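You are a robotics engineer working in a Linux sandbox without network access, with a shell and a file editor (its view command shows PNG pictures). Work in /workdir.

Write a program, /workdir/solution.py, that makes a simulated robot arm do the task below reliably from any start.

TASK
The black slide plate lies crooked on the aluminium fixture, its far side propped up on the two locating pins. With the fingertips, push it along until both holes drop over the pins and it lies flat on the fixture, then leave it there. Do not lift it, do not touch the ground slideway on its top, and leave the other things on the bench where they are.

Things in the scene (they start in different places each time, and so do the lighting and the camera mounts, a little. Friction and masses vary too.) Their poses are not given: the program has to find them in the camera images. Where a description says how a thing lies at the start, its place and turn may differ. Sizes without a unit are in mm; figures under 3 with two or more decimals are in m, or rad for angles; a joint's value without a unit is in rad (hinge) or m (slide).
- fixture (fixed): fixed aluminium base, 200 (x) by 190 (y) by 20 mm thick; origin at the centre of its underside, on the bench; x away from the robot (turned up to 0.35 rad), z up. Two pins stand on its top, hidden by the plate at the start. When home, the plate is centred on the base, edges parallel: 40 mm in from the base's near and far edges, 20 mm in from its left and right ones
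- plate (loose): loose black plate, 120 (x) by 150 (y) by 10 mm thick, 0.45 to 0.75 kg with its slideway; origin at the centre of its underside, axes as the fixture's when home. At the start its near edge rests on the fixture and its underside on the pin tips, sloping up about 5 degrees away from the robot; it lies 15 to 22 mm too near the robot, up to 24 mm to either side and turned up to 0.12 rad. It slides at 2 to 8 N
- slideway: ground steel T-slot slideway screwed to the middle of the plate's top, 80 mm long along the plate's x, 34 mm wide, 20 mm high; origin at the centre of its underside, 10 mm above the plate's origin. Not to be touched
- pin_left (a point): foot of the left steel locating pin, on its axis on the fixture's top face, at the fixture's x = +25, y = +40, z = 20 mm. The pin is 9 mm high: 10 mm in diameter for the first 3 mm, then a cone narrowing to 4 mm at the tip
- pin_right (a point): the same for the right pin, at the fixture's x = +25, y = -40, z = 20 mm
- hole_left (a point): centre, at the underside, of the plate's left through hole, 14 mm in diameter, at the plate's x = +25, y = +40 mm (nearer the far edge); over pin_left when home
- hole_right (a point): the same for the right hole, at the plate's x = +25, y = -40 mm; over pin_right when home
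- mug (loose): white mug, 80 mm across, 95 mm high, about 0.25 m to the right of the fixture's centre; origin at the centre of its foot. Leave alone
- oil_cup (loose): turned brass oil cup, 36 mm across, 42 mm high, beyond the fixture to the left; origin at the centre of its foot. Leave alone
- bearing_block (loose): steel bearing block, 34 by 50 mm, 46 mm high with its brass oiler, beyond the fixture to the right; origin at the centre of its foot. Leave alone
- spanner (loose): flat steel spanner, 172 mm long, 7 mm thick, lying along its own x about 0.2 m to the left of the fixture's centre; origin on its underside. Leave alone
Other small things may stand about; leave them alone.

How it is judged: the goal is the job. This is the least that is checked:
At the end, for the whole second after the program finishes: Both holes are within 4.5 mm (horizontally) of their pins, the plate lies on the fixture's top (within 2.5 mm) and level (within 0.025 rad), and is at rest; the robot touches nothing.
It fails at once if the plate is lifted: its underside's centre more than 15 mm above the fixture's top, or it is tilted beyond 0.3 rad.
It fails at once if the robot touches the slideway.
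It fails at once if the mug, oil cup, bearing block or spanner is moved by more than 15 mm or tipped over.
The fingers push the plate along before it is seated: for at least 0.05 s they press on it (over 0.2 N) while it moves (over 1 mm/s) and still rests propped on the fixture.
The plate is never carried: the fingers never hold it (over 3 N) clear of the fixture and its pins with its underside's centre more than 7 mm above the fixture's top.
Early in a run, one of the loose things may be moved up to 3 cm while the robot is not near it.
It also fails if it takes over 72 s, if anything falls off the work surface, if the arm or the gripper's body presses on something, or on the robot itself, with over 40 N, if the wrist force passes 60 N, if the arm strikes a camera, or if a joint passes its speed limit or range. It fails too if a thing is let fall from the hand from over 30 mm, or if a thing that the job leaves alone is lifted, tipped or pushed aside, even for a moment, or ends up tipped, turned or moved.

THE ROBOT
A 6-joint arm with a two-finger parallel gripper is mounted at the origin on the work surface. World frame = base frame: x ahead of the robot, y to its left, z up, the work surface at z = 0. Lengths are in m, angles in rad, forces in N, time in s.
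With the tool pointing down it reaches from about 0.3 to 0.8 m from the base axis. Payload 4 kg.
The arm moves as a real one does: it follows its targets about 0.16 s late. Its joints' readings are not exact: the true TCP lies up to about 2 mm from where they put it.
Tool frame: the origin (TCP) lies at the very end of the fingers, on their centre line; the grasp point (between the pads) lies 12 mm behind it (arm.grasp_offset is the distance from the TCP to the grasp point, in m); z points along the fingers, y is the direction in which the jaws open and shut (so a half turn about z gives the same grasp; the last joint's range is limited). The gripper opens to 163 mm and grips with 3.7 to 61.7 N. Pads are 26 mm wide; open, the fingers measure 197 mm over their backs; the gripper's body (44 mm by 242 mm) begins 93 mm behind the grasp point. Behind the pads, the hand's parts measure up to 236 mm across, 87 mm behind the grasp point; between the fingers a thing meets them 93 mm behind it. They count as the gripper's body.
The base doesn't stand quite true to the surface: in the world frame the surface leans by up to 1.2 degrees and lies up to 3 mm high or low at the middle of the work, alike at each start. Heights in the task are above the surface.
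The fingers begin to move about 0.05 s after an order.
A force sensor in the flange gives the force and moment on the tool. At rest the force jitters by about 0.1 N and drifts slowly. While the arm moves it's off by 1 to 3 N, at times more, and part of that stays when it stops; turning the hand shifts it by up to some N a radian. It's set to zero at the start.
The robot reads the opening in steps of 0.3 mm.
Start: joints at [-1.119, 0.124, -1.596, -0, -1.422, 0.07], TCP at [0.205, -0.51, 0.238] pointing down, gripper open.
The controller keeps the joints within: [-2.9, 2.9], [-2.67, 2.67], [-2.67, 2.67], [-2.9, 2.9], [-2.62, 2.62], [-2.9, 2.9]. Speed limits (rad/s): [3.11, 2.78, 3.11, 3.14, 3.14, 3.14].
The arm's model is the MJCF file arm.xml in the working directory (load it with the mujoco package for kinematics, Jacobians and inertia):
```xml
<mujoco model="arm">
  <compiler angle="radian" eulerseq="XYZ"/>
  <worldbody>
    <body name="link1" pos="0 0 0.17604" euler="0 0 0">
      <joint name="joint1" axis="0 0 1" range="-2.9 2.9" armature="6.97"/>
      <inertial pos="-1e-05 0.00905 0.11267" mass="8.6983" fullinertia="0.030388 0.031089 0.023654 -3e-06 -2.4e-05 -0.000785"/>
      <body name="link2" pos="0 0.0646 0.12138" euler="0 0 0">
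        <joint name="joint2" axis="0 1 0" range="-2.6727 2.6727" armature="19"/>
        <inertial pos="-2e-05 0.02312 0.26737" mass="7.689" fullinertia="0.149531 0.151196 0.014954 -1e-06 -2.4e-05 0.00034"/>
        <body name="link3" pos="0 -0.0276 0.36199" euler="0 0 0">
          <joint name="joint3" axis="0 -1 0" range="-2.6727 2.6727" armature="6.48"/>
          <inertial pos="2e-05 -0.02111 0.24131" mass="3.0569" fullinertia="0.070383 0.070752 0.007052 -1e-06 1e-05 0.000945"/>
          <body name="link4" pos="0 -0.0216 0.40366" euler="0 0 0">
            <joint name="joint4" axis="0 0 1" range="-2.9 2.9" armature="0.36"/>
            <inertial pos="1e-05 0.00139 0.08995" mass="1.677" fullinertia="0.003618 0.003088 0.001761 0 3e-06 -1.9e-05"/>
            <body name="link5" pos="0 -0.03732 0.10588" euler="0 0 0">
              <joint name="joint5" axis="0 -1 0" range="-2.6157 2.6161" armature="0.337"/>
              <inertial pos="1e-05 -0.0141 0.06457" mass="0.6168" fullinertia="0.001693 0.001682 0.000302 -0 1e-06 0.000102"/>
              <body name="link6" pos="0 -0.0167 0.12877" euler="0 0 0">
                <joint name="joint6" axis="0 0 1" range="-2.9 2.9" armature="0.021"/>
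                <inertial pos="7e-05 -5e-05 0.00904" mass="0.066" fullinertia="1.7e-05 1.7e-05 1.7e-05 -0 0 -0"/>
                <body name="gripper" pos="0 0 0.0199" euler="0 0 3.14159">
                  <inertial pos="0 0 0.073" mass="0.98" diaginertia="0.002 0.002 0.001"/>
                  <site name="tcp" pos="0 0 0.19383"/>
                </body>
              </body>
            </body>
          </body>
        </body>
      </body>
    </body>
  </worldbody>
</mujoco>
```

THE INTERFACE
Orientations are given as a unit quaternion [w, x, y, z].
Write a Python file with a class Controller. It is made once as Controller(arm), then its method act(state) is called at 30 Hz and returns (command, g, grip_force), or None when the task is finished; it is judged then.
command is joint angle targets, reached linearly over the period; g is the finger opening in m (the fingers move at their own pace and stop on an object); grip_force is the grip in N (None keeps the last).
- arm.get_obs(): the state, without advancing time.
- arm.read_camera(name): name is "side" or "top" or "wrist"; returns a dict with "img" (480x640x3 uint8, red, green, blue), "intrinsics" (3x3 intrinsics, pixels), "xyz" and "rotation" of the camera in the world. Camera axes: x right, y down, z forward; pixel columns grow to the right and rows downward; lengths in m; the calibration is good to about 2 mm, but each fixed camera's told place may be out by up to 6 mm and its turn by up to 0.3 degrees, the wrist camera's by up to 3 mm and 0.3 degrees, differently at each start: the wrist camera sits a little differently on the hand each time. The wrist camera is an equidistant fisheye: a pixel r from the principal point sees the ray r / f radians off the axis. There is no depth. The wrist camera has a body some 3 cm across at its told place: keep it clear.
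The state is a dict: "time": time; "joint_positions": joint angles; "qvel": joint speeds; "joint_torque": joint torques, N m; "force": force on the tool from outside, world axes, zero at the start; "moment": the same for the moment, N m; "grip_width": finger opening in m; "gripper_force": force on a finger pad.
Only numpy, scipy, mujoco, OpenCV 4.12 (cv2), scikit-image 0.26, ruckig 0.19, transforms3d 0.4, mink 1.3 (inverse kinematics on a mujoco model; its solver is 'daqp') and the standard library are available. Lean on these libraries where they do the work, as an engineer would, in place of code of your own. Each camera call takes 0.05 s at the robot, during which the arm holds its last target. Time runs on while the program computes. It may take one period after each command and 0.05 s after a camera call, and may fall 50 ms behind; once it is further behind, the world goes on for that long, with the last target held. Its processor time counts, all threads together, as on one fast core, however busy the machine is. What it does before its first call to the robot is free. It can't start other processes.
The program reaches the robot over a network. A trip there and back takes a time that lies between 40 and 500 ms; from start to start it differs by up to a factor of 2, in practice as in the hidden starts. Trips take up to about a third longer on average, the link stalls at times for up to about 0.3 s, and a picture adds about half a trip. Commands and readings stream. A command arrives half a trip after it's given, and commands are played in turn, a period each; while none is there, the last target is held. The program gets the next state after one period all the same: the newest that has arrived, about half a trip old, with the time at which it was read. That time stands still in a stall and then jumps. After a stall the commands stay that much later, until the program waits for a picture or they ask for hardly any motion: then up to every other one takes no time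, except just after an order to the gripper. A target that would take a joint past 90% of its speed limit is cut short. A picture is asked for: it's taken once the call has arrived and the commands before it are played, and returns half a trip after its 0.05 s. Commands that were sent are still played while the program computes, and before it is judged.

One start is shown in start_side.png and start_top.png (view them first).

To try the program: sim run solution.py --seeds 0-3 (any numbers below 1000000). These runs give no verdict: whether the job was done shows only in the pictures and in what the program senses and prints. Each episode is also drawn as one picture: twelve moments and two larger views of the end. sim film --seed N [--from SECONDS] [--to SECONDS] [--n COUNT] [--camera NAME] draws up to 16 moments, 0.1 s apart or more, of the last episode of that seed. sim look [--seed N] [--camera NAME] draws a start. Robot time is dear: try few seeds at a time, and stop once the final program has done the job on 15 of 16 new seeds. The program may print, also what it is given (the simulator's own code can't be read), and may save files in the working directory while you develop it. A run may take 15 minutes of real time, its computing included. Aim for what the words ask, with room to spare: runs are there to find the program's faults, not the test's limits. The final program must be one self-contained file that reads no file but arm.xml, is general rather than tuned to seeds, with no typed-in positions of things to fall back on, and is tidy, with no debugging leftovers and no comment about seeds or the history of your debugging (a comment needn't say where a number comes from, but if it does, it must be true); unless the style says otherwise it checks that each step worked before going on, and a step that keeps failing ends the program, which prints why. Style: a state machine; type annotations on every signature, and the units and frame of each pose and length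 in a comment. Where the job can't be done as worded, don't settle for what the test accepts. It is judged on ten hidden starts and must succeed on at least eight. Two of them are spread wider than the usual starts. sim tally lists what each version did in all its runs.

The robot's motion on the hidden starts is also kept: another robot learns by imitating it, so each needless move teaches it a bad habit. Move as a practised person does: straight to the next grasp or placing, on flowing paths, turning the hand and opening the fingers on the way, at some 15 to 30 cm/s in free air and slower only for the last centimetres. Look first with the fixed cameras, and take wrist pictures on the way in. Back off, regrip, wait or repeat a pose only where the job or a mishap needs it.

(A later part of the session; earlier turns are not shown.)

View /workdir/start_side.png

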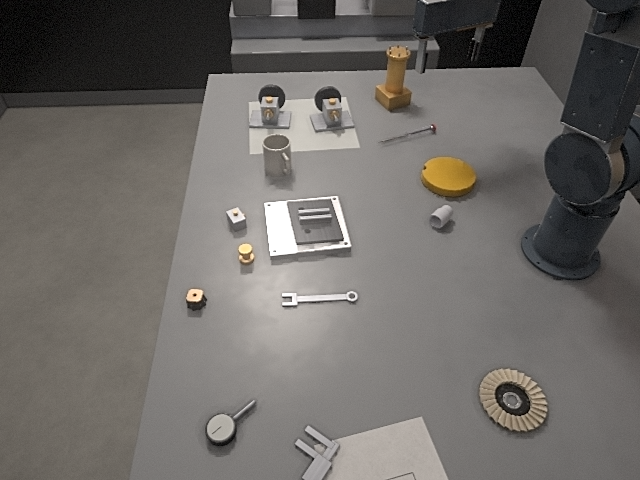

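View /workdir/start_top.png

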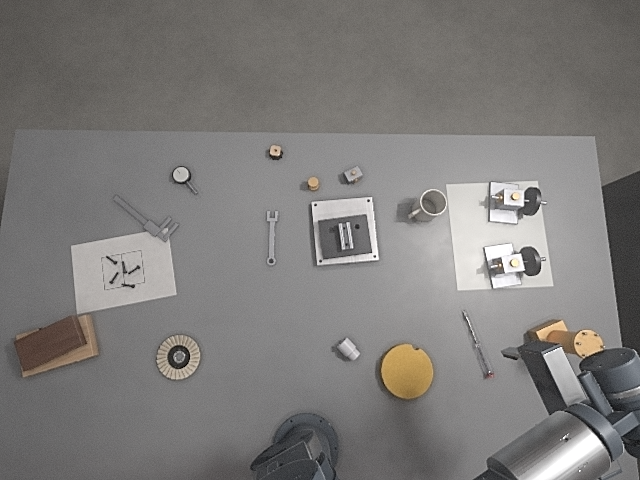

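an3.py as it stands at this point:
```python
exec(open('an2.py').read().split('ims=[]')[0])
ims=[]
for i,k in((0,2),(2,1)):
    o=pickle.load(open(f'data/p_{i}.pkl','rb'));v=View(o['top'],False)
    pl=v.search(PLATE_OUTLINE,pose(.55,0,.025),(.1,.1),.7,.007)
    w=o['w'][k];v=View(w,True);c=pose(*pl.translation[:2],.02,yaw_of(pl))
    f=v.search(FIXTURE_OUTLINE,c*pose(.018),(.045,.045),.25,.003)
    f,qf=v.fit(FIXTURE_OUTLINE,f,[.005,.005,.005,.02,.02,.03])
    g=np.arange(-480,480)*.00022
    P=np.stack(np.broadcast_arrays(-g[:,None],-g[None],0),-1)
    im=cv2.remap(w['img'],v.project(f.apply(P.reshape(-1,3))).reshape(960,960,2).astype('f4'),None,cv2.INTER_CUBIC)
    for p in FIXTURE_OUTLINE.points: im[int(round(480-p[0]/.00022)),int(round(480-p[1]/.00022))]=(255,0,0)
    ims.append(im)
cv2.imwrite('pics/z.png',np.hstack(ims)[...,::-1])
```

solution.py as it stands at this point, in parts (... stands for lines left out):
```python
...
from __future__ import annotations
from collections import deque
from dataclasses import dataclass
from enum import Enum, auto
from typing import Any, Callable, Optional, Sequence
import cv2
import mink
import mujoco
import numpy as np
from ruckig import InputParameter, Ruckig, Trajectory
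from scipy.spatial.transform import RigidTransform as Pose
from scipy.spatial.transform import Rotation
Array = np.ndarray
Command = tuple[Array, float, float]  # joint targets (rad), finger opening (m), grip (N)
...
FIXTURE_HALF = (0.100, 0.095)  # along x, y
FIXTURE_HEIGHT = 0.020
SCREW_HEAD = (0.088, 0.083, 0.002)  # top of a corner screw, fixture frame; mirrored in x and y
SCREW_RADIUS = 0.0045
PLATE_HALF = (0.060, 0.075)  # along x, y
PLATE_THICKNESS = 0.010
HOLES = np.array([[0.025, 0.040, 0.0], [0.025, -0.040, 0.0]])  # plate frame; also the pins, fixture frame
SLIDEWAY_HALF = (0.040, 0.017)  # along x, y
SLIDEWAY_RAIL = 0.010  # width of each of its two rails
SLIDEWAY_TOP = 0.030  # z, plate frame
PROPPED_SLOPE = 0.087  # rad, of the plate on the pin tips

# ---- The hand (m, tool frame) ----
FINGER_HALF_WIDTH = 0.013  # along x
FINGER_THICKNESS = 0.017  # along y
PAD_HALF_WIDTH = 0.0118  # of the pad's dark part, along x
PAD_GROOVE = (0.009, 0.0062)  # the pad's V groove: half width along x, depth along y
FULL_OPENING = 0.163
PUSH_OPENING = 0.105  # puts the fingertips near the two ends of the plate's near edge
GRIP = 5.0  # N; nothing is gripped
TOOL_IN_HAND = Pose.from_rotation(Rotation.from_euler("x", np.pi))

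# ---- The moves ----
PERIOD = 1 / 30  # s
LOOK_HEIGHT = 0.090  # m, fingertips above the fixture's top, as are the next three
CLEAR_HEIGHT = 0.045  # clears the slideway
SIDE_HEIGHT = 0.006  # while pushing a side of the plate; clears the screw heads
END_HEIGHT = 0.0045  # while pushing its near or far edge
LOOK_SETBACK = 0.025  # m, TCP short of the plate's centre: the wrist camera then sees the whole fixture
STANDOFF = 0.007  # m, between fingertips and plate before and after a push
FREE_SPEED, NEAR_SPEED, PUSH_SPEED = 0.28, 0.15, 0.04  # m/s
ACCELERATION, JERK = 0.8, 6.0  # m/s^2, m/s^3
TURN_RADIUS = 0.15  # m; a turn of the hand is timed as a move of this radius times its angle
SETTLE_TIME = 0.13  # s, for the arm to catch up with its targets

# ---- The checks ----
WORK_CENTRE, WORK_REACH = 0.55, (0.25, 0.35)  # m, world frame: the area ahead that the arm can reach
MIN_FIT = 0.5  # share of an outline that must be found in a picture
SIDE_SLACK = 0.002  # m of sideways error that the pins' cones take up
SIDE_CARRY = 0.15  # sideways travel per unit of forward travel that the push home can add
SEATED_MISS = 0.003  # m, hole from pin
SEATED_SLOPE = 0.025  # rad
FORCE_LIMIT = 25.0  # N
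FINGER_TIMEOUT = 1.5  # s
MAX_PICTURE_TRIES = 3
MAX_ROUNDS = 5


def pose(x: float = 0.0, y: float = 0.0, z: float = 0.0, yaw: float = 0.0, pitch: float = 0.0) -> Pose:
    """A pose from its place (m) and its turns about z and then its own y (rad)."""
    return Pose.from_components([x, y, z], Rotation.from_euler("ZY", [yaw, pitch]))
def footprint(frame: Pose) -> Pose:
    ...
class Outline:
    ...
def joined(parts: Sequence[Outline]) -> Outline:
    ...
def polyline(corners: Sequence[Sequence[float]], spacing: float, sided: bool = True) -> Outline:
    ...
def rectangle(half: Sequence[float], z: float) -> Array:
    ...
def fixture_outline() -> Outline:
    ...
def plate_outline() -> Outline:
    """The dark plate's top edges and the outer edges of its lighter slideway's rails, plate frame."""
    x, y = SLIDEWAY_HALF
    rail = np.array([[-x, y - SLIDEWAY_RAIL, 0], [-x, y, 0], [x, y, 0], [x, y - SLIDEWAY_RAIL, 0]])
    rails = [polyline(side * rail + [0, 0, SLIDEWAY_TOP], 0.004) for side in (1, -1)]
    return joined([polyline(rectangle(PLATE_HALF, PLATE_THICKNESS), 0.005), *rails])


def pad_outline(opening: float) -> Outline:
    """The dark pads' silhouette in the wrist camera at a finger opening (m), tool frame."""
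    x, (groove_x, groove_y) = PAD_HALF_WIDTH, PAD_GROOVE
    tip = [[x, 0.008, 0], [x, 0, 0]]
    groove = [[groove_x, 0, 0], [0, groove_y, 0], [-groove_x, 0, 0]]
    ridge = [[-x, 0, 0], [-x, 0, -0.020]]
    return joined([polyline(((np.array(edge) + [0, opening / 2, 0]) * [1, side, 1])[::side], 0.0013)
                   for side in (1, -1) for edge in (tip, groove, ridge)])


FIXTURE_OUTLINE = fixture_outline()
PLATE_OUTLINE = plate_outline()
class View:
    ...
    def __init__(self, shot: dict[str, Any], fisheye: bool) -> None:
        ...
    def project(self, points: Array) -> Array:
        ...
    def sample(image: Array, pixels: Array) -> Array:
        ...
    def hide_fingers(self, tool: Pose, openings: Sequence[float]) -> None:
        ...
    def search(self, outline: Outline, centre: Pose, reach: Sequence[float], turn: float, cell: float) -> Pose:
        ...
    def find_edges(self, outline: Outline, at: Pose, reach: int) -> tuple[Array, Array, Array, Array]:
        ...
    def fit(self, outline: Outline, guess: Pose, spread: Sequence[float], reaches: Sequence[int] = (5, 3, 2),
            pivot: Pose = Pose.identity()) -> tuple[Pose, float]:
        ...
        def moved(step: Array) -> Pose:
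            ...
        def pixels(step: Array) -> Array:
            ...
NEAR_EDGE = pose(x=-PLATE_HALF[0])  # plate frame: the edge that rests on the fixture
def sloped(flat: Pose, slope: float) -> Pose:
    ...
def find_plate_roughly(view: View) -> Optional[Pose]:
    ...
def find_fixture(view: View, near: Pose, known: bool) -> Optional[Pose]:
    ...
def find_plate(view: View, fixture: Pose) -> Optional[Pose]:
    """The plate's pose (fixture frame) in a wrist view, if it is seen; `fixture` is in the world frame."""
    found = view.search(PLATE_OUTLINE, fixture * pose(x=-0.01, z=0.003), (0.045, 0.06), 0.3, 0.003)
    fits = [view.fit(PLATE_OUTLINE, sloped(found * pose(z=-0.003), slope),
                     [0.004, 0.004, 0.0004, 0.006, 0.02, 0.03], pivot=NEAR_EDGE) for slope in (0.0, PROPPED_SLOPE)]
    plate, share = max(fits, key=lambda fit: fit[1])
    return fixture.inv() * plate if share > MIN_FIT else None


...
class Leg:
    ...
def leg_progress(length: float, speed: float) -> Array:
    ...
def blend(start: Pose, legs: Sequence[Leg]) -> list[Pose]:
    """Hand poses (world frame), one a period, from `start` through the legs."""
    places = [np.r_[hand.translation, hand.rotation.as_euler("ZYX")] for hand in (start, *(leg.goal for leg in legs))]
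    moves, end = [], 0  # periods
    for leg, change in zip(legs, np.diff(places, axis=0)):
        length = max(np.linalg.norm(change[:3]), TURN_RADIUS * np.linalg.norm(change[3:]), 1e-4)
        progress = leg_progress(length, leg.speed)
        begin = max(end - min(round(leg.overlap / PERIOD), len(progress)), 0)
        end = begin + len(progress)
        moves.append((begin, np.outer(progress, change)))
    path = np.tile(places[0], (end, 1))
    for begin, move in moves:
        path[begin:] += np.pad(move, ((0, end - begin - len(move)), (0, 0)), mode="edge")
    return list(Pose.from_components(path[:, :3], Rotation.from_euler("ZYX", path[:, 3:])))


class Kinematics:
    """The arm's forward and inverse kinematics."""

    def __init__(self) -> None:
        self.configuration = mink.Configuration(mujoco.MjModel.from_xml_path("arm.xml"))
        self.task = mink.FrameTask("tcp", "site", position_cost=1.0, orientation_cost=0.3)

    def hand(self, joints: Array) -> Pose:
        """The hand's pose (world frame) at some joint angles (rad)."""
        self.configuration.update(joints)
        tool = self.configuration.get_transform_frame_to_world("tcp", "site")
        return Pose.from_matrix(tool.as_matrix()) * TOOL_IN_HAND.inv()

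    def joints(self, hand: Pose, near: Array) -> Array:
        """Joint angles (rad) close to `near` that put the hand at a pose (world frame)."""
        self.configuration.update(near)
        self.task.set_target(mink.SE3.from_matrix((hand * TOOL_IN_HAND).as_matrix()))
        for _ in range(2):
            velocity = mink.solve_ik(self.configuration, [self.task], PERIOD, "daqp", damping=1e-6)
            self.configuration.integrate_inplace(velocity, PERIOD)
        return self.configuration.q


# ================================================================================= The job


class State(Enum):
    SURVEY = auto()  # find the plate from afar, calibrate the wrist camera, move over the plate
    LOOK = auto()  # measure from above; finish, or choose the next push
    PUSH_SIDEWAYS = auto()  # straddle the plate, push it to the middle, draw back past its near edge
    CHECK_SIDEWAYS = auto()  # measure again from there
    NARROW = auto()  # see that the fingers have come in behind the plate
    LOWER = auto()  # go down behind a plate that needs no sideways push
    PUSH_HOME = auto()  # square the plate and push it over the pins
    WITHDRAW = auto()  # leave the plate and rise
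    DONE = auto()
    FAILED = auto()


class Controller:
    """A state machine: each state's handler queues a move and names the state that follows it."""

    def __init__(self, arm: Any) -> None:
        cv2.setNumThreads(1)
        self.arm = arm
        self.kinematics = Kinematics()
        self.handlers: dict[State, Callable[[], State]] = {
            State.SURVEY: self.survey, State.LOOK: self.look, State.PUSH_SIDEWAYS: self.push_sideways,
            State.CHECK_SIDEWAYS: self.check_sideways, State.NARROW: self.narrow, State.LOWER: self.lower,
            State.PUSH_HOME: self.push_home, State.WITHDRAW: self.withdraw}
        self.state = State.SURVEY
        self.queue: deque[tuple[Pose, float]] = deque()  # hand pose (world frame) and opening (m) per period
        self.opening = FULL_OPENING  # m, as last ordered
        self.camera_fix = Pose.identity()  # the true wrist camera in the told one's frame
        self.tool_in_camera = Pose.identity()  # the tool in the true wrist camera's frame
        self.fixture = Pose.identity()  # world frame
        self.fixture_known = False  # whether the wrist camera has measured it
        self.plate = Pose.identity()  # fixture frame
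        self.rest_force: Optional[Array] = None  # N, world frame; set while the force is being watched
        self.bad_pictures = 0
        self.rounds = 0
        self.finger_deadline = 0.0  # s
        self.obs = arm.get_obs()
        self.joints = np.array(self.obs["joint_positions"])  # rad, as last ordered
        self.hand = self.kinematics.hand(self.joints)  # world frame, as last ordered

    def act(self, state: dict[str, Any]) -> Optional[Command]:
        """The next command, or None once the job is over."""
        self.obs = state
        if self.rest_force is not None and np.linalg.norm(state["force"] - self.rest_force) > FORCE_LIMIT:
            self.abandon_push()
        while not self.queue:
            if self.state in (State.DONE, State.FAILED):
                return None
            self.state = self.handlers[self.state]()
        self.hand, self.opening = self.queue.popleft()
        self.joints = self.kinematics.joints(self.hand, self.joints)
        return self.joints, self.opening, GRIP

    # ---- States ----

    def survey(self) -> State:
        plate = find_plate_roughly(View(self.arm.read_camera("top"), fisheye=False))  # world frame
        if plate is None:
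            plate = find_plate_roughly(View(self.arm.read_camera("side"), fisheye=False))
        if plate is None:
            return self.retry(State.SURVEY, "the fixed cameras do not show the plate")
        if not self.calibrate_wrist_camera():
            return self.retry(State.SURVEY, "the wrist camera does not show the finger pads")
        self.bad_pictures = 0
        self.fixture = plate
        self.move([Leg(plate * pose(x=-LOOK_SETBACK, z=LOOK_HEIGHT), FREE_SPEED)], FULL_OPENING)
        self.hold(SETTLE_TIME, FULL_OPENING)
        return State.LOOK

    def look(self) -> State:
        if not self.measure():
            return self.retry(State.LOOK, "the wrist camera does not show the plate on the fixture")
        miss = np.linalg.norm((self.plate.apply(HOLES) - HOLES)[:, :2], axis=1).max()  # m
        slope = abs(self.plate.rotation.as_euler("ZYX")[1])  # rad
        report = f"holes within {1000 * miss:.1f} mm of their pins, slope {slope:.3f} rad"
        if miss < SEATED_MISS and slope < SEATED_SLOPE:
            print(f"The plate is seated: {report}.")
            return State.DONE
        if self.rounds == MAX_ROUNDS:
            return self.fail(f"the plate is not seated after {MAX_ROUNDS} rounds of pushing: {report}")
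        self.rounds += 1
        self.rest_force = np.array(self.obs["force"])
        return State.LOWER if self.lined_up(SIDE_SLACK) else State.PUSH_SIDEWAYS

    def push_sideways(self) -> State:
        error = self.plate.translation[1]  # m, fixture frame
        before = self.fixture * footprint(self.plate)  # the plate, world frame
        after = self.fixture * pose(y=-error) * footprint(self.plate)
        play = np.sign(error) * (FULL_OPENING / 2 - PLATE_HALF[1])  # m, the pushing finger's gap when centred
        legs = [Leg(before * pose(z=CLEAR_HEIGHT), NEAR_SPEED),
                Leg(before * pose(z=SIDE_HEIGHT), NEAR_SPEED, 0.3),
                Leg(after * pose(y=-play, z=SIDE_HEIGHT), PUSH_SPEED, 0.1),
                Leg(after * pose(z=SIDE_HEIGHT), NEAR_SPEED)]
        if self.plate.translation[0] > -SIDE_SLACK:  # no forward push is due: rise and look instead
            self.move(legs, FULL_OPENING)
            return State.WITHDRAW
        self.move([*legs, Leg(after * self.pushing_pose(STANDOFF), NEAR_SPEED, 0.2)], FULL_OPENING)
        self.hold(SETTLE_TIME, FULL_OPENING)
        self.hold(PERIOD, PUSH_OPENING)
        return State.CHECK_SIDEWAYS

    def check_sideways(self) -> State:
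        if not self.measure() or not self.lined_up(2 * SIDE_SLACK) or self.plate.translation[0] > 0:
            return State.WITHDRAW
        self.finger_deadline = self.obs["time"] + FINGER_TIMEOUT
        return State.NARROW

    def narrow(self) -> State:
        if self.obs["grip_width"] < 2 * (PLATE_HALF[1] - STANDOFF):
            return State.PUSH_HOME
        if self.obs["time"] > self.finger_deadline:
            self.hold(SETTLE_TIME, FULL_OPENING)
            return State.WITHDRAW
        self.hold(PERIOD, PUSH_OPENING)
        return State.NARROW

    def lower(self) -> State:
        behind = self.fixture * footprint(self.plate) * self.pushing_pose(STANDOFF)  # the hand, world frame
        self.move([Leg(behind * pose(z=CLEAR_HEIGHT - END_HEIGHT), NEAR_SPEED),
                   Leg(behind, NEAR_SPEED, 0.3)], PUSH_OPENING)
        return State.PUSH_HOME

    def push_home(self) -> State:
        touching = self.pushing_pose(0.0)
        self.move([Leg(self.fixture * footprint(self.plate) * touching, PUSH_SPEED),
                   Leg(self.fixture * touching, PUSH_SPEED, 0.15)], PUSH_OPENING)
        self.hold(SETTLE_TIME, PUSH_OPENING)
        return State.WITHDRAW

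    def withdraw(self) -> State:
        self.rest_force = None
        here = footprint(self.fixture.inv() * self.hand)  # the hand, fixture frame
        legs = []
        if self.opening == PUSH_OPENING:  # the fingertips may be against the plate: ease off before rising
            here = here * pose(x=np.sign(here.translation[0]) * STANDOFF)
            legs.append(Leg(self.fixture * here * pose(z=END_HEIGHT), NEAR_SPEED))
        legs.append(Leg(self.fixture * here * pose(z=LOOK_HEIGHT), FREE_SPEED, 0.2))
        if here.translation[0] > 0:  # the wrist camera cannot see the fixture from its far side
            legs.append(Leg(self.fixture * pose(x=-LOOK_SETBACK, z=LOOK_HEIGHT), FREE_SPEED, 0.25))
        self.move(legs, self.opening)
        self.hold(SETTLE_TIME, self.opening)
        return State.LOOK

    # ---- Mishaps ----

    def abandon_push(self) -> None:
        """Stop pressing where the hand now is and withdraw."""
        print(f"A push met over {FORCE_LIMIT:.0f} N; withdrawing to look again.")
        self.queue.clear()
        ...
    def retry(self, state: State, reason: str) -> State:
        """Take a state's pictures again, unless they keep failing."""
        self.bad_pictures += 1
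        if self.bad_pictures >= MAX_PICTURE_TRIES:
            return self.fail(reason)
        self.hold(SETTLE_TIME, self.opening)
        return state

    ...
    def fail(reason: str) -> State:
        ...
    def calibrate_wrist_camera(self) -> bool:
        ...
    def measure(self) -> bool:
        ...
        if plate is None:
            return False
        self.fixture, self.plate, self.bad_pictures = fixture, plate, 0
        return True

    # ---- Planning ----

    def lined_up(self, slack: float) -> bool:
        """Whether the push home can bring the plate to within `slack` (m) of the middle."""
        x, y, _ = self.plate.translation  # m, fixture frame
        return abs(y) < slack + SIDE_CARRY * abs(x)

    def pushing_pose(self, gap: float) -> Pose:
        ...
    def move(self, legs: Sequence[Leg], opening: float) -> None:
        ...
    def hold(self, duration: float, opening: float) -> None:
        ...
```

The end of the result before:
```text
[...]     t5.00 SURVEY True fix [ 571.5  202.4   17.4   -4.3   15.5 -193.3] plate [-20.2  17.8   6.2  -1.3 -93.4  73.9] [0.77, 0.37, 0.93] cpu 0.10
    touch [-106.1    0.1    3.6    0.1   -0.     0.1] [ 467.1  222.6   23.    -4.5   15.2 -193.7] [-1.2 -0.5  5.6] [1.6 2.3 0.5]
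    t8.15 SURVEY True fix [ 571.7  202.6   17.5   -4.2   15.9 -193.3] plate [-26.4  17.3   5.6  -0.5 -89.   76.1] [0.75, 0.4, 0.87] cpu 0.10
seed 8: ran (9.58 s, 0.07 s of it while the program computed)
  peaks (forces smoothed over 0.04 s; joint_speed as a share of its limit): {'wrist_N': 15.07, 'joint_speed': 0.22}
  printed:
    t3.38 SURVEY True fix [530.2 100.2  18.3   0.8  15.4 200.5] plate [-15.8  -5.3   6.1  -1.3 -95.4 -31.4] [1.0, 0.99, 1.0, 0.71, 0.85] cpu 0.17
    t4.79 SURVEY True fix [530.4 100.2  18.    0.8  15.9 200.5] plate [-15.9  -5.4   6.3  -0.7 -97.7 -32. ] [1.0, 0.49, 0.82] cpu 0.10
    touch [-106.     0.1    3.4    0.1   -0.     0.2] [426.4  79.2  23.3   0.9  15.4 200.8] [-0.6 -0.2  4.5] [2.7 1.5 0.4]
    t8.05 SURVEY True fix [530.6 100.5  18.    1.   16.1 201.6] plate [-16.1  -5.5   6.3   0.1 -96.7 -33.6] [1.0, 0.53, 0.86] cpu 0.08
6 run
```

```bash
cd /workdir; python - <<'E'
s=open('solution.py').read()
s=s.replace('''PAD_GROOVE = (''','''PAD_RECESS = (0.0006, 0.0024)  # where the dark part seems to end: behind the jaw's face (y), short of the TCP (z)
PAD_GROOVE = (''')
s=s.replace('''    return joined([polyline(((np.array(edge) + [0, opening / 2, 0]) * [1, side, 1])[::side], 0.0013)''','''    corner = [0, opening / 2 + PAD_RECESS[0], -PAD_RECESS[1]]
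    return joined([polyline((np.add(edge, corner) * [1, side, 1])[::side], 0.0013)''')
s=s.replace("[0.004, 0.004, 0.0004, 0.006, 0.02, 0.03]","[0.004, 0.004, 0.0007, 0.006, 0.05, 0.03]")
open('solution.py','w').write(s)
E
cat > an6.py <<'E'
import pickle,time,glob,sys
exec(open('solution.py').read()+open('hook.py').read())
K=Kinematics();ims=[]
def draw(v,img,O,T):
    e,n,iv,fd=v.find_edges(O,T,2);p=v.project(T.apply(O.points))
    for a,b,ok,i in zip(p,e,fd,iv):
        if i: cv2.circle(img,tuple(np.round((a+.5)*2-.5).astype(int).tolist()),1,(0,255,0) if ok and np.linalg.norm(a-b)<1 else (255,0,0),-1)
for fn in sorted(glob.glob(sys.argv[1])):
    o=pickle.load(open(fn,'rb'));S=o['shots'];print(fn)
    pl=find_plate_roughly(View(S[0][1],False))
    v=View(S[1][1],True);tool=K.hand(S[1][2]['joint_positions'])*TOOL_IN_HAND
    seen,q=v.fit(pad_outline(.1634),tool,[.003]*3+[.004]*3,(12,8,5,3,2));print('pads',sh(tool.inv()*seen),q);tic=v.camera.inv()*seen;fix=v.camera.inv()*tool*tic.inv();_sh.clear()
    f=pl
    for k,(n,w,st) in enumerate(S[2:]):
        v=View(w,True);v.camera=v.camera*fix;v.hide_fingers(v.camera*tic,[st['grip_width']])
        f=find_fixture(v,f,k>0);p=find_plate(v,f);print(sh(f),sh(p),_sh,sh(f.inv()*Pose.from_matrix(o['touch'][0]))[2].round(1) if 'touch' in o else '');_sh.clear()
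        img=cv2.resize(w['img'],None,fx=2,fy=2);draw(v,img,FIXTURE_OUTLINE,f);draw(v,img,PLATE_OUTLINE,f*p)
        if str(k) in sys.argv[2] or (sys.argv[2]=='last' and k==len(S)-3): ims.append(img[:640,280:1000])
while len(ims)%3: ims.append(ims[0]*0)
cv2.imwrite('pics/z.png',np.vstack([np.hstack(ims[i:i+3]) for i in range(0,min(len(ims),9),3)])[...,::-1])
E
python an6.py 'data/t_*' 2
```

View /workdir/pics/z.png

```text
data/t_1799216041124697616.pkl
pads [-0.8  0.7  0.9  1.  -0.9 -1.9] 1.0
[529.2  -4.1  21.1   3.8  12.3  53.5] [-21.2  -3.4   6.7   0.7 -88.2 -82.5] [1.0, 0.95, 0.95] 0.6
[529.9  -4.2  21.2   3.5  12.5  54.8] [-21.7  -3.4   6.6   0.2 -87.7 -81.5] [1.0, 0.93, 0.93] 0.4
[530.   -4.1  21.2   3.   12.8  55.3] [-25.2  -3.1   5.9   2.1 -83.1 -84.9] [0.99, 0.87, 0.86] 0.4
data/t_1799216042078994258.pkl
pads [ 1.3  1.6  3.2 -0.4 -0.6  1.4] 0.972972972972973
[ 528.8  173.4   21.8    3.1   12.5 -152.7] [ -21.4   -5.6    6.2    0.9  -91.2 -110.9] [0.97, 0.88, 0.88] 0.8
[ 529.6  173.2   21.8    3.    12.9 -154.3] [ -22.    -5.4    6.3    0.8  -90.8 -107.4] [0.9, 0.94, 0.94] 0.8
[ 529.5  173.4   21.8    2.9   13.7 -155.7] [ -21.8   -5.3    6.5    0.6  -93.6 -107.1] [0.88, 0.95, 0.95] 0.6
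data/t_1799216042136688156.pkl
pads [-1.1  1.8 -0.   0.3 -0.7 -1.4] 1.0
[478.2  46.1  22.2   0.2  18.2 -90.1] [-15.    6.4   6.3   1.3 -90.  -41.6] [1.0, 0.99, 0.99] -0.0
[478.6  46.   21.9   0.5  18.  -90.1] [-15.1   6.5   6.7   0.6 -98.5 -41.2] [1.0, 0.97, 0.97] 0.2
[478.9  46.1  22.1   0.7  17.3 -90. ] [-15.2   6.4   6.5   1.1 -93.7 -42.3] [1.0, 1.0, 1.0] 0.1
data/t_1799216044897294854.pkl
pads [-0.4  1.   4.5  1.  -0.5 -2.3] 1.0
[ 605.3  112.    20.3   -4.8   17.7 -295.5] [-18.6  -6.3   6.4   1.  -91.1  -1.3] [1.0, 0.99, 0.99] -0.0
[ 605.8  112.    19.9   -4.5   18.1 -294.6] [-18.8  -6.3   6.8   0.4 -92.7  -1. ] [1.0, 0.99, 0.99] 0.3
[ 605.9  112.2   20.    -4.3   18.3 -294.2] [-18.9  -6.3   6.6   0.4 -90.   -1.8] [1.0, 1.0, 0.76] 0.2
data/t_1799216066611253463.pkl
pads [-1.2  0.2  1.6  1.1 -0.5 -2. ] 1.0
[ 571.6  202.    21.3   -4.7   15.2 -193.6] [-20.3  17.9   5.7  -0.  -86.3  77.3] [0.89, 0.96, 0.96] 0.0
[ 572.1  202.4   21.    -4.5   15.6 -193.1] [-20.2  17.8   6.4  -1.7 -86.9  74.8] [0.77, 0.93, 0.95] 0.3
[ 572.3  202.6   21.    -4.4   16.  -193. ] [-26.3  17.3   5.7  -0.7 -85.   76.3] [0.75, 0.54, 0.87] 0.2
data/t_1799216068936102524.pkl
pads [-1.7  0.1  1.7 -0.5 -0.5  2.9] 1.0
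[530.7 100.3  21.9   0.7  15.7 200.5] [-15.8  -5.3   6.2  -0.6 -92.2 -31.4] [1.0, 0.85, 0.85] -0.2
[530.9 100.3  21.6   0.7  16.2 200.6] [-15.9  -5.4   6.4  -0.  -92.9 -32.2] [1.0, 0.88, 0.83] -0.0
[531.1 100.6  21.6   1.   16.4 201.6] [-16.1  -5.5   6.5   0.1 -92.4 -33.3] [1.0, 0.86, 0.87] 0.0
```

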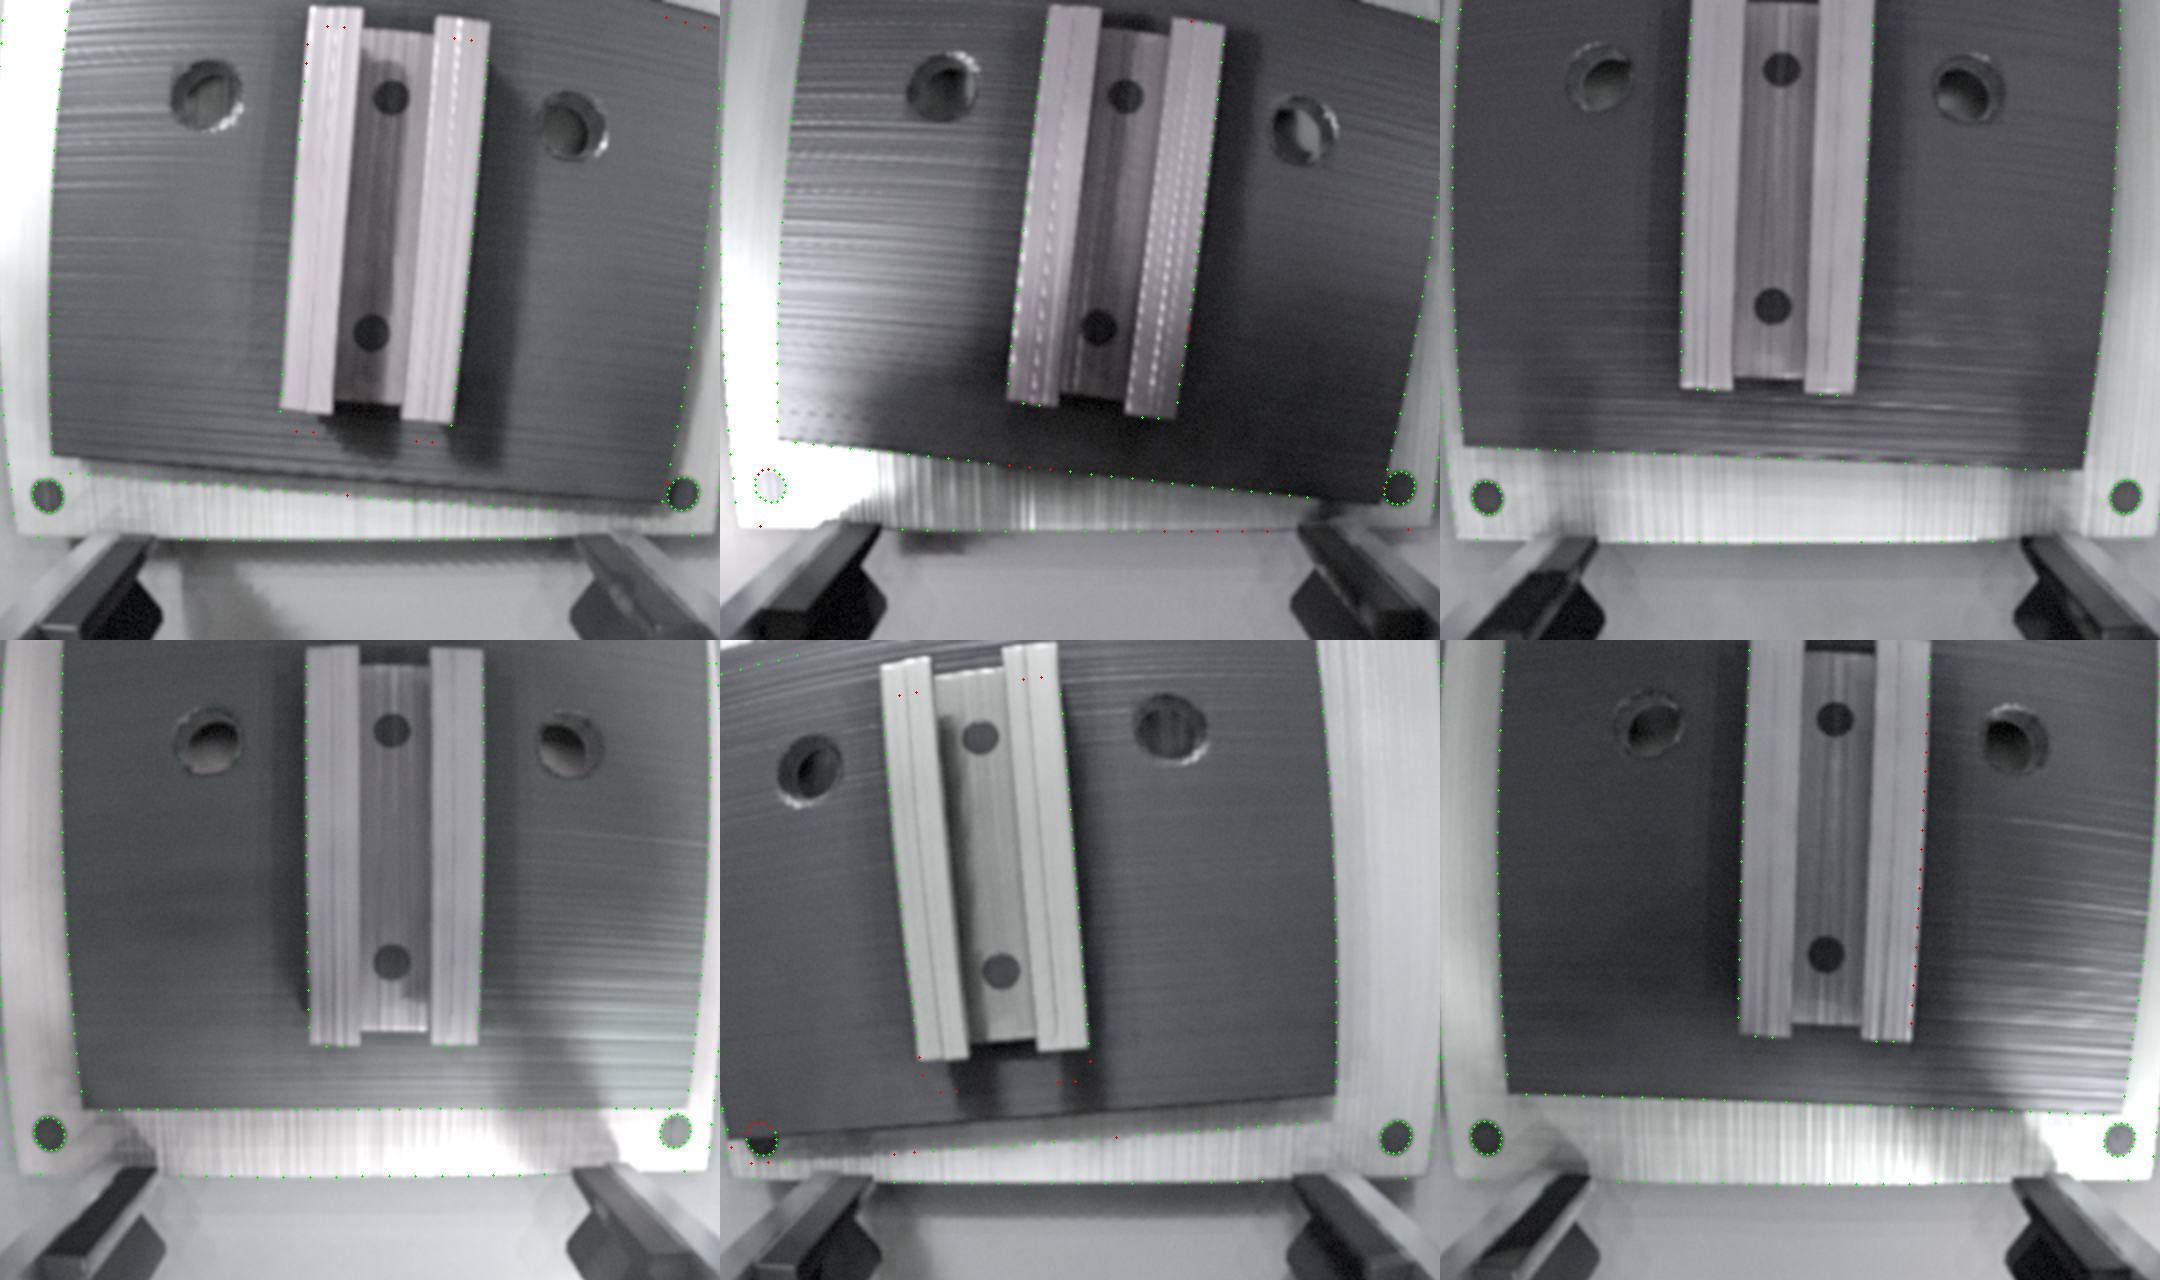

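```bash
cd /workdir; python - <<'E'
s=open('solution.py').read()
def rep(a,b):
    global s
    assert s.count(a)==1,a
    s=s.replace(a,b)
def cut(a,b,new):
    global s
    i=s.index(a);j=s.index(b,i);s=s[:i]+new+s[j:]
cut("LOOK_HEIGHT = ","FREE_SPEED, ",'''CLEAR_HEIGHT = 0.040  # m, fingertips above the fixture's top: clears the slideway
PUSH_HEIGHT = 0.005  # m, fingertips above the fixture's top: halfway up the plate's near edge
FIRST_LOOK = (-0.025, 0.0, 0.090)  # m, TCP from the plate's footprint: shows the whole fixture
SECOND_LOOK = (-0.068, 0.0, 0.045)  # m, TCP from the plate's footprint: shows the whole plate
LAST_LOOK = (-0.080, 0.0, 0.085)  # m, TCP in the fixture frame: straight up from the end of the push home
DRAG_CENTRE = -0.017  # m, x in the plate frame: pushed sideways here, the propped plate hardly turns
STANDOFF = 0.007  # m, between fingertips and plate before and after a push
''')
rep("SETTLE_TIME = 0.13  # s, for the arm to catch up with its targets\n","SETTLE_TIME = 0.13  # s, for the arm to catch up with its targets\nFINGER_TIME = 0.3  # s, for the fingers to go from one of the two openings to the other\n")
rep("FINGER_TIMEOUT = 1.5  # s\n","")
cut("    PUSH_SIDEWAYS = auto()","    PUSH_HOME = auto()","    PUSH_SIDEWAYS = auto()  # straddle the plate, push it to the middle, hop back to its near edge\n")
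rep("# square the plate and push it over the pins","# go down behind the plate, square it and push it over the pins")
rep('''            State.CHECK_SIDEWAYS: self.check_sideways, State.NARROW: self.narrow, State.LOWER: self.lower,
''','')
rep("        self.finger_deadline = 0.0  # s\n","")
rep("plate * pose(x=-LOOK_SETBACK, z=LOOK_HEIGHT)","plate * pose(*FIRST_LOOK)")
rep("State.LOWER if self.lined_up(SIDE_SLACK) else State.PUSH_SIDEWAYS","State.PUSH_HOME if self.lined_up() else State.PUSH_SIDEWAYS")
cut("    def push_sideways(","    # ---- Mishaps",'''    def push_sideways(self) -> State:
        error = self.plate.translation[1]  # m, fixture frame
        before = self.fixture * footprint(self.plate)  # the plate, world frame
        after = self.fixture * pose(y=-error) * footprint(self.plate)
        play = np.sign(error) * (FULL_OPENING / 2 - PLATE_HALF[1])  # m, the pushing finger's gap when centred
        self.move([Leg(before * pose(DRAG_CENTRE, z=CLEAR_HEIGHT), FREE_SPEED),
                   Leg(before * pose(DRAG_CENTRE, z=PUSH_HEIGHT), NEAR_SPEED, 0.3),
                   Leg(after * pose(DRAG_CENTRE, -play, PUSH_HEIGHT), PUSH_SPEED, 0.1),
                   Leg(after * pose(DRAG_CENTRE, z=CLEAR_HEIGHT), NEAR_SPEED),
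                   Leg(after * pose(*SECOND_LOOK), NEAR_SPEED, 0.3)], FULL_OPENING, PUSH_OPENING)
        self.hold(SETTLE_TIME)
        return State.LOOK

    def push_home(self) -> State:
        # The near edge is pushed, unless the plate has gone past home.
        end = np.sign(self.plate.translation[0] - SIDE_SLACK)
        touching = pose(x=end * (PLATE_HALF[0] + FINGER_HALF_WIDTH), z=PUSH_HEIGHT)  # the hand, plate frame
        start = self.fixture * footprint(self.plate) * touching  # the hand, world frame
        self.move([Leg(start * pose(x=end * STANDOFF, z=CLEAR_HEIGHT - PUSH_HEIGHT), FREE_SPEED),
                   Leg(start * pose(x=end * STANDOFF), NEAR_SPEED, 0.3),
                   Leg(start, PUSH_SPEED, 0.1),
                   Leg(self.fixture * touching, PUSH_SPEED, 0.15)], PUSH_OPENING)
        self.hold(SETTLE_TIME)
        return State.WITHDRAW

    def withdraw(self) -> State:
        self.rest_force = None
        here = self.fixture.inv() * self.hand  # the hand, fixture frame
        legs = []
        if self.opening == PUSH_OPENING:  # the fingertips may be against the plate: ease off before rising
            here = here * pose(x=np.sign(here.translation[0]) * STANDOFF)
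            legs.append(Leg(self.fixture * here, NEAR_SPEED))
        self.move([*legs, Leg(self.fixture * footprint(here) * pose(z=CLEAR_HEIGHT), NEAR_SPEED, 0.2),
                   Leg(self.fixture * pose(*LAST_LOOK), FREE_SPEED, 0.25)], self.opening)
        self.hold(SETTLE_TIME)
        return State.LOOK

''')
rep("self.hold(SETTLE_TIME, FULL_OPENING)\n        return State.LOOK","self.hold(SETTLE_TIME)\n        return State.LOOK")
rep("self.hold(SETTLE_TIME, self.opening)\n        return state","self.hold(SETTLE_TIME)\n        return state")
s=s[:s.index("    def lined_up(")]+'''    def lined_up(self) -> bool:
        """Whether the plate is near enough to the middle for the push home to do the rest."""
        x, y, _ = self.plate.translation  # m, fixture frame
        return abs(y) < SIDE_SLACK + SIDE_CARRY * abs(x)

    def move(self, legs: Sequence[Leg], opening: float, last_opening: Optional[float] = None) -> None:
        """Queue a flowing move from the hand's last ordered pose.

        The fingers are at `opening` (m); they change to any `last_opening` (m) as the move ends.
        """
        path = blend(self.hand, legs)
        switch = len(path) - (0 if last_opening is None else round((FINGER_TIME - SETTLE_TIME) / PERIOD))
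        self.queue.extend((hand, opening if index < switch else last_opening) for index, hand in enumerate(path))

    def hold(self, duration: float) -> None:
        """Queue `duration` (s) at rest after what is queued."""
        last = self.queue[-1] if self.queue else (self.hand, self.opening)
        self.queue.extend([last] * round(duration / PERIOD))
'''
rep("rails = [polyline(side * rail + [0, 0, SLIDEWAY_TOP], 0.004) for side in (1, -1)]","""rails = [polyline(side * rail[i:i + 2] + [0, 0, SLIDEWAY_TOP], spacing)
             for side in (1, -1) for i, spacing in enumerate((0.002, 0.005, 0.002))]""")
open('solution.py','w').write(s)
E
python an6.py 'data/t_*' 2 | grep -v -e pads -e data; python an6.py 'data/r_000*' 1;  cat solution.py hook.py > dev.py; sim run dev.py --seeds 0,2,5,7
```

```text
[529.2  -4.1  21.1   3.8  12.3  53.5] [-21.2  -3.4   6.5   0.8 -84.4 -82.1] [1.0, 0.93, 0.93] 0.6
[529.9  -4.2  21.2   3.5  12.5  54.8] [-21.5  -3.5   6.4   0.5 -74.8 -81.6] [1.0, 0.92, 0.95] 0.4
[530.   -4.1  21.2   3.   12.8  55.3] [-25.4  -3.1   5.9   1.4 -89.6 -85.7] [0.99, 0.82, 0.8] 0.4
[ 528.8  173.4   21.8    3.1   12.5 -152.7] [ -21.4   -5.6    6.2    1.1  -89.9 -110.9] [0.97, 0.86, 0.86] 0.8
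[ 529.6  173.2   21.8    3.    13.  -154.3] [ -22.    -5.4    6.3    1.1  -90.1 -107.5] [0.9, 0.91, 0.91] 0.8
[ 529.5  173.4   21.8    2.9   13.8 -155.7] [ -21.8   -5.3    6.5    0.7  -92.5 -106.6] [0.88, 0.96, 0.67] 0.6
[478.2  46.1  22.2   0.2  18.3 -90.1] [-15.    6.4   6.3   1.2 -88.9 -41.6] [1.0, 0.99, 0.99] -0.0
[478.6  46.   21.9   0.5  18.  -90.1] [-15.1   6.5   6.7   0.5 -98.5 -41.3] [1.0, 0.92, 0.92] 0.2
[478.9  46.1  22.1   0.7  17.3 -90. ] [ -19.6    6.6    6.2    0.6 -101.9  -43.4] [1.0, 0.61, 0.91] 0.1
[ 605.3  112.    20.3   -4.8   17.7 -295.5] [-18.6  -6.3   6.4   0.9 -90.2  -1.3] [1.0, 0.98, 0.98] -0.0
[ 605.7  112.    19.9   -4.6   18.1 -294.5] [-18.8  -6.3   6.8   0.4 -91.3  -1.1] [1.0, 0.96, 0.97] 0.3
[ 605.9  112.2   20.    -4.3   18.3 -294.2] [-18.9  -6.3   6.6   0.2 -88.1  -1.5] [1.0, 1.0, 0.66] 0.2
[ 571.6  202.    21.3   -4.7   15.2 -193.5] [-20.3  17.9   5.7  -0.3 -85.3  77.3] [0.89, 0.93, 0.93] 0.0
[ 572.1  202.4   21.    -4.5   15.6 -193.1] [-20.1  17.8   6.3  -1.8 -83.6  75. ] [0.76, 0.8, 0.89] 0.3
[ 572.3  202.6   21.    -4.4   16.  -193. ] [-26.3  17.3   5.6  -0.7 -84.9  76.6] [0.75, 0.48, 0.78] 0.2
[530.7 100.3  21.9   0.7  15.7 200.5] [-15.8  -5.3   6.2  -0.7 -92.9 -31.4] [1.0, 0.84, 0.84] -0.2
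[530.9 100.3  21.6   0.7  16.2 200.6] [-15.9  -5.4   6.5   0.  -94.4 -32.5] [1.0, 0.85, 0.84] -0.0
[531.1 100.6  21.6   1.   16.4 201.6] [-16.1  -5.4   6.4  -0.1 -89.6 -33. ] [1.0, 0.88, 0.87] 0.0
data/r_000.pkl
pads [-2.3 -1.3  2.   1.2 -0.6 -2.2] 1.0
[580.7  62.3  20.7   7.3  18.3 311.1] [-19.6  -3.7   6.9  -0.5 -93.4 -22.2] [0.99, 0.96, 0.97] 
[580.9  62.2  20.5   7.9  18.7 310.9] [  1.7   0.4   1.9  -0.3 -16.1  -1.3] [1.0, 0.93, 0.93] 
seed 0: ran (14.68 s, 0.18 s of it while the program computed)
  peaks (forces smoothed over 0.04 s; joint_speed as a share of its limit): {'wrist_N': 1.7, 'joint_speed': 0.26}
  printed:
    t3.31 LOOK True fix [ 616.5  -15.8   19.8   -1.2   16.1 -342.3] plate [-16.1  20.    6.9  -1.  -94.4  54.8] [0.92, 1.0, 0.9, 0.79, 0.81] cpu 0.25
    t6.34 LOOK True fix [ 616.8  -15.9   19.6   -1.    16.8 -341.6] plate [-18.4  -0.9   6.5  -1.4 -91.8  37.4] [0.91, 0.94, 0.94] cpu 0.10
    t9.38 LOOK True fix [ 616.5  -15.9   19.6   -1.    17.3 -341.8] plate [ 2.3 -2.   0.8 -0.9 -5.4 -1. ] [1.0, 1.0, 0.97] cpu 0.08
    t13.22 LOOK True fix [ 616.6  -15.9   19.7   -0.8   17.7 -341.9] plate [ 1.  -1.1  0.8 -0.2 -7.8 -2.7] [1.0, 0.97, 0.94] cpu 0.12
    The plate is seated: holes within 1.6 mm of their pins, slope 0.008 rad.
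    camfix [-1.7 -2.2 -1.9  0.5  0.7  3.2]
seed 2: ran (10.53 s, 0.14 s of it while the program computed)
  peaks (forces smoothed over 0.04 s; joint_speed as a share of its limit): {'wrist_N': 1.55, 'joint_speed': 0.2}
  printed:
    t3.18 LOOK True fix [ 543.4   -7.1   21.2   -6.6    6.6 -287.6] plate [ -17.5   10.7    6.3    2.7  -92.2 -109.6] [1.0, 1.0, 0.95, 0.85, 0.85] cpu 0.16
    t5.97 LOOK True fix [ 543.9   -7.2   21.1   -6.6    7.5 -288.1] plate [ -19.1   -1.5    6.9    2.  -100.7 -101.7] [1.0, 0.75, 0.76] cpu 0.09
    t9.07 LOOK True fix [ 543.7   -7.3   21.1   -6.4    8.3 -287.9] plate [ 1.  -1.4  0.7  0.7 -2.9 10.2] [0.96, 0.84, 0.84] cpu 0.09
    The plate is seated: holes within 1.8 mm of their pins, slope 0.003 rad.
    camfix [-1.4 -2.3 -3.5  0.8 -0.2 -1.6]
seed 5: ran (11.22 s, 0.22 s of it while the program computed)
  peaks (forces smoothed over 0.04 s; joint_speed as a share of its limit): {'wrist_N': 1.84, 'joint_speed': 0.23}
  printed:
    t3.78 LOOK True fix [ 528.8  173.5   21.8    2.9   12.5 -152.8] plate [ -21.4   -5.6    6.3    1.   -93.3 -110.6] [0.81, 0.97, 0.97, 0.86, 0.85] cpu 0.20
    t6.50 LOOK True fix [ 529.2  173.3   21.9    2.7   13.3 -153.8] plate [ -21.    -0.7    6.1   -2.2  -90.5 -103.8] [1.0, 0.95, 0.94] cpu 0.08
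    t9.69 LOOK True fix [ 529.1  173.2   21.8    2.6   13.9 -153.1] plate [ 1.1 -1.   0.5 -1.1 -4.4 11.2] [1.0, 0.93, 0.91] cpu 0.10
    The plate is seated: holes within 1.7 mm of their pins, slope 0.004 rad.
    camfix [-1.6  2.1 -2.8  0.6 -0.1 -1.4]
seed 7: ran (11.47 s, 0.14 s of it while the program computed)
  peaks (forces smoothed over 0.04 s; joint_speed as a share of its limit): {'wrist_N': 1.52, 'joint_speed': 0.23}
  printed:
    t3.86 LOOK True fix [ 571.5  202.1   21.3   -5.    14.6 -193.6] plate [-20.1  17.9   6.    0.3 -85.9  76.9] [0.92, 1.0, 0.89, 0.93, 0.93] cpu 0.20
    t6.85 LOOK True fix [ 571.8  202.3   20.7   -5.3   14.7 -194.1] plate [-20.9  -1.3   6.5   1.3 -88.2  84.2] [0.99, 0.92, 0.92] cpu 0.09
    t9.99 LOOK True fix [ 571.5  202.1   20.9   -5.4   14.9 -193.6] plate [ 1.9 -1.6  1.1  0.5 -5.9 -3.9] [1.0, 0.94, 0.94] cpu 0.09
    The plate is seated: holes within 2.7 mm of their pins, slope 0.006 rad.
    camfix [-0.3 -0.7 -1.8  0.5  0.6  2.2]
seed 0 drawn, picture: /workdir/pics/film_19_0.png
seed 2 drawn, picture: /workdir/pics/film_19_2.png
seed 5 drawn, picture: /workdir/pics/film_19_5.png
seed 7 drawn, picture: /workdir/pics/film_19_7.png
4 run
```

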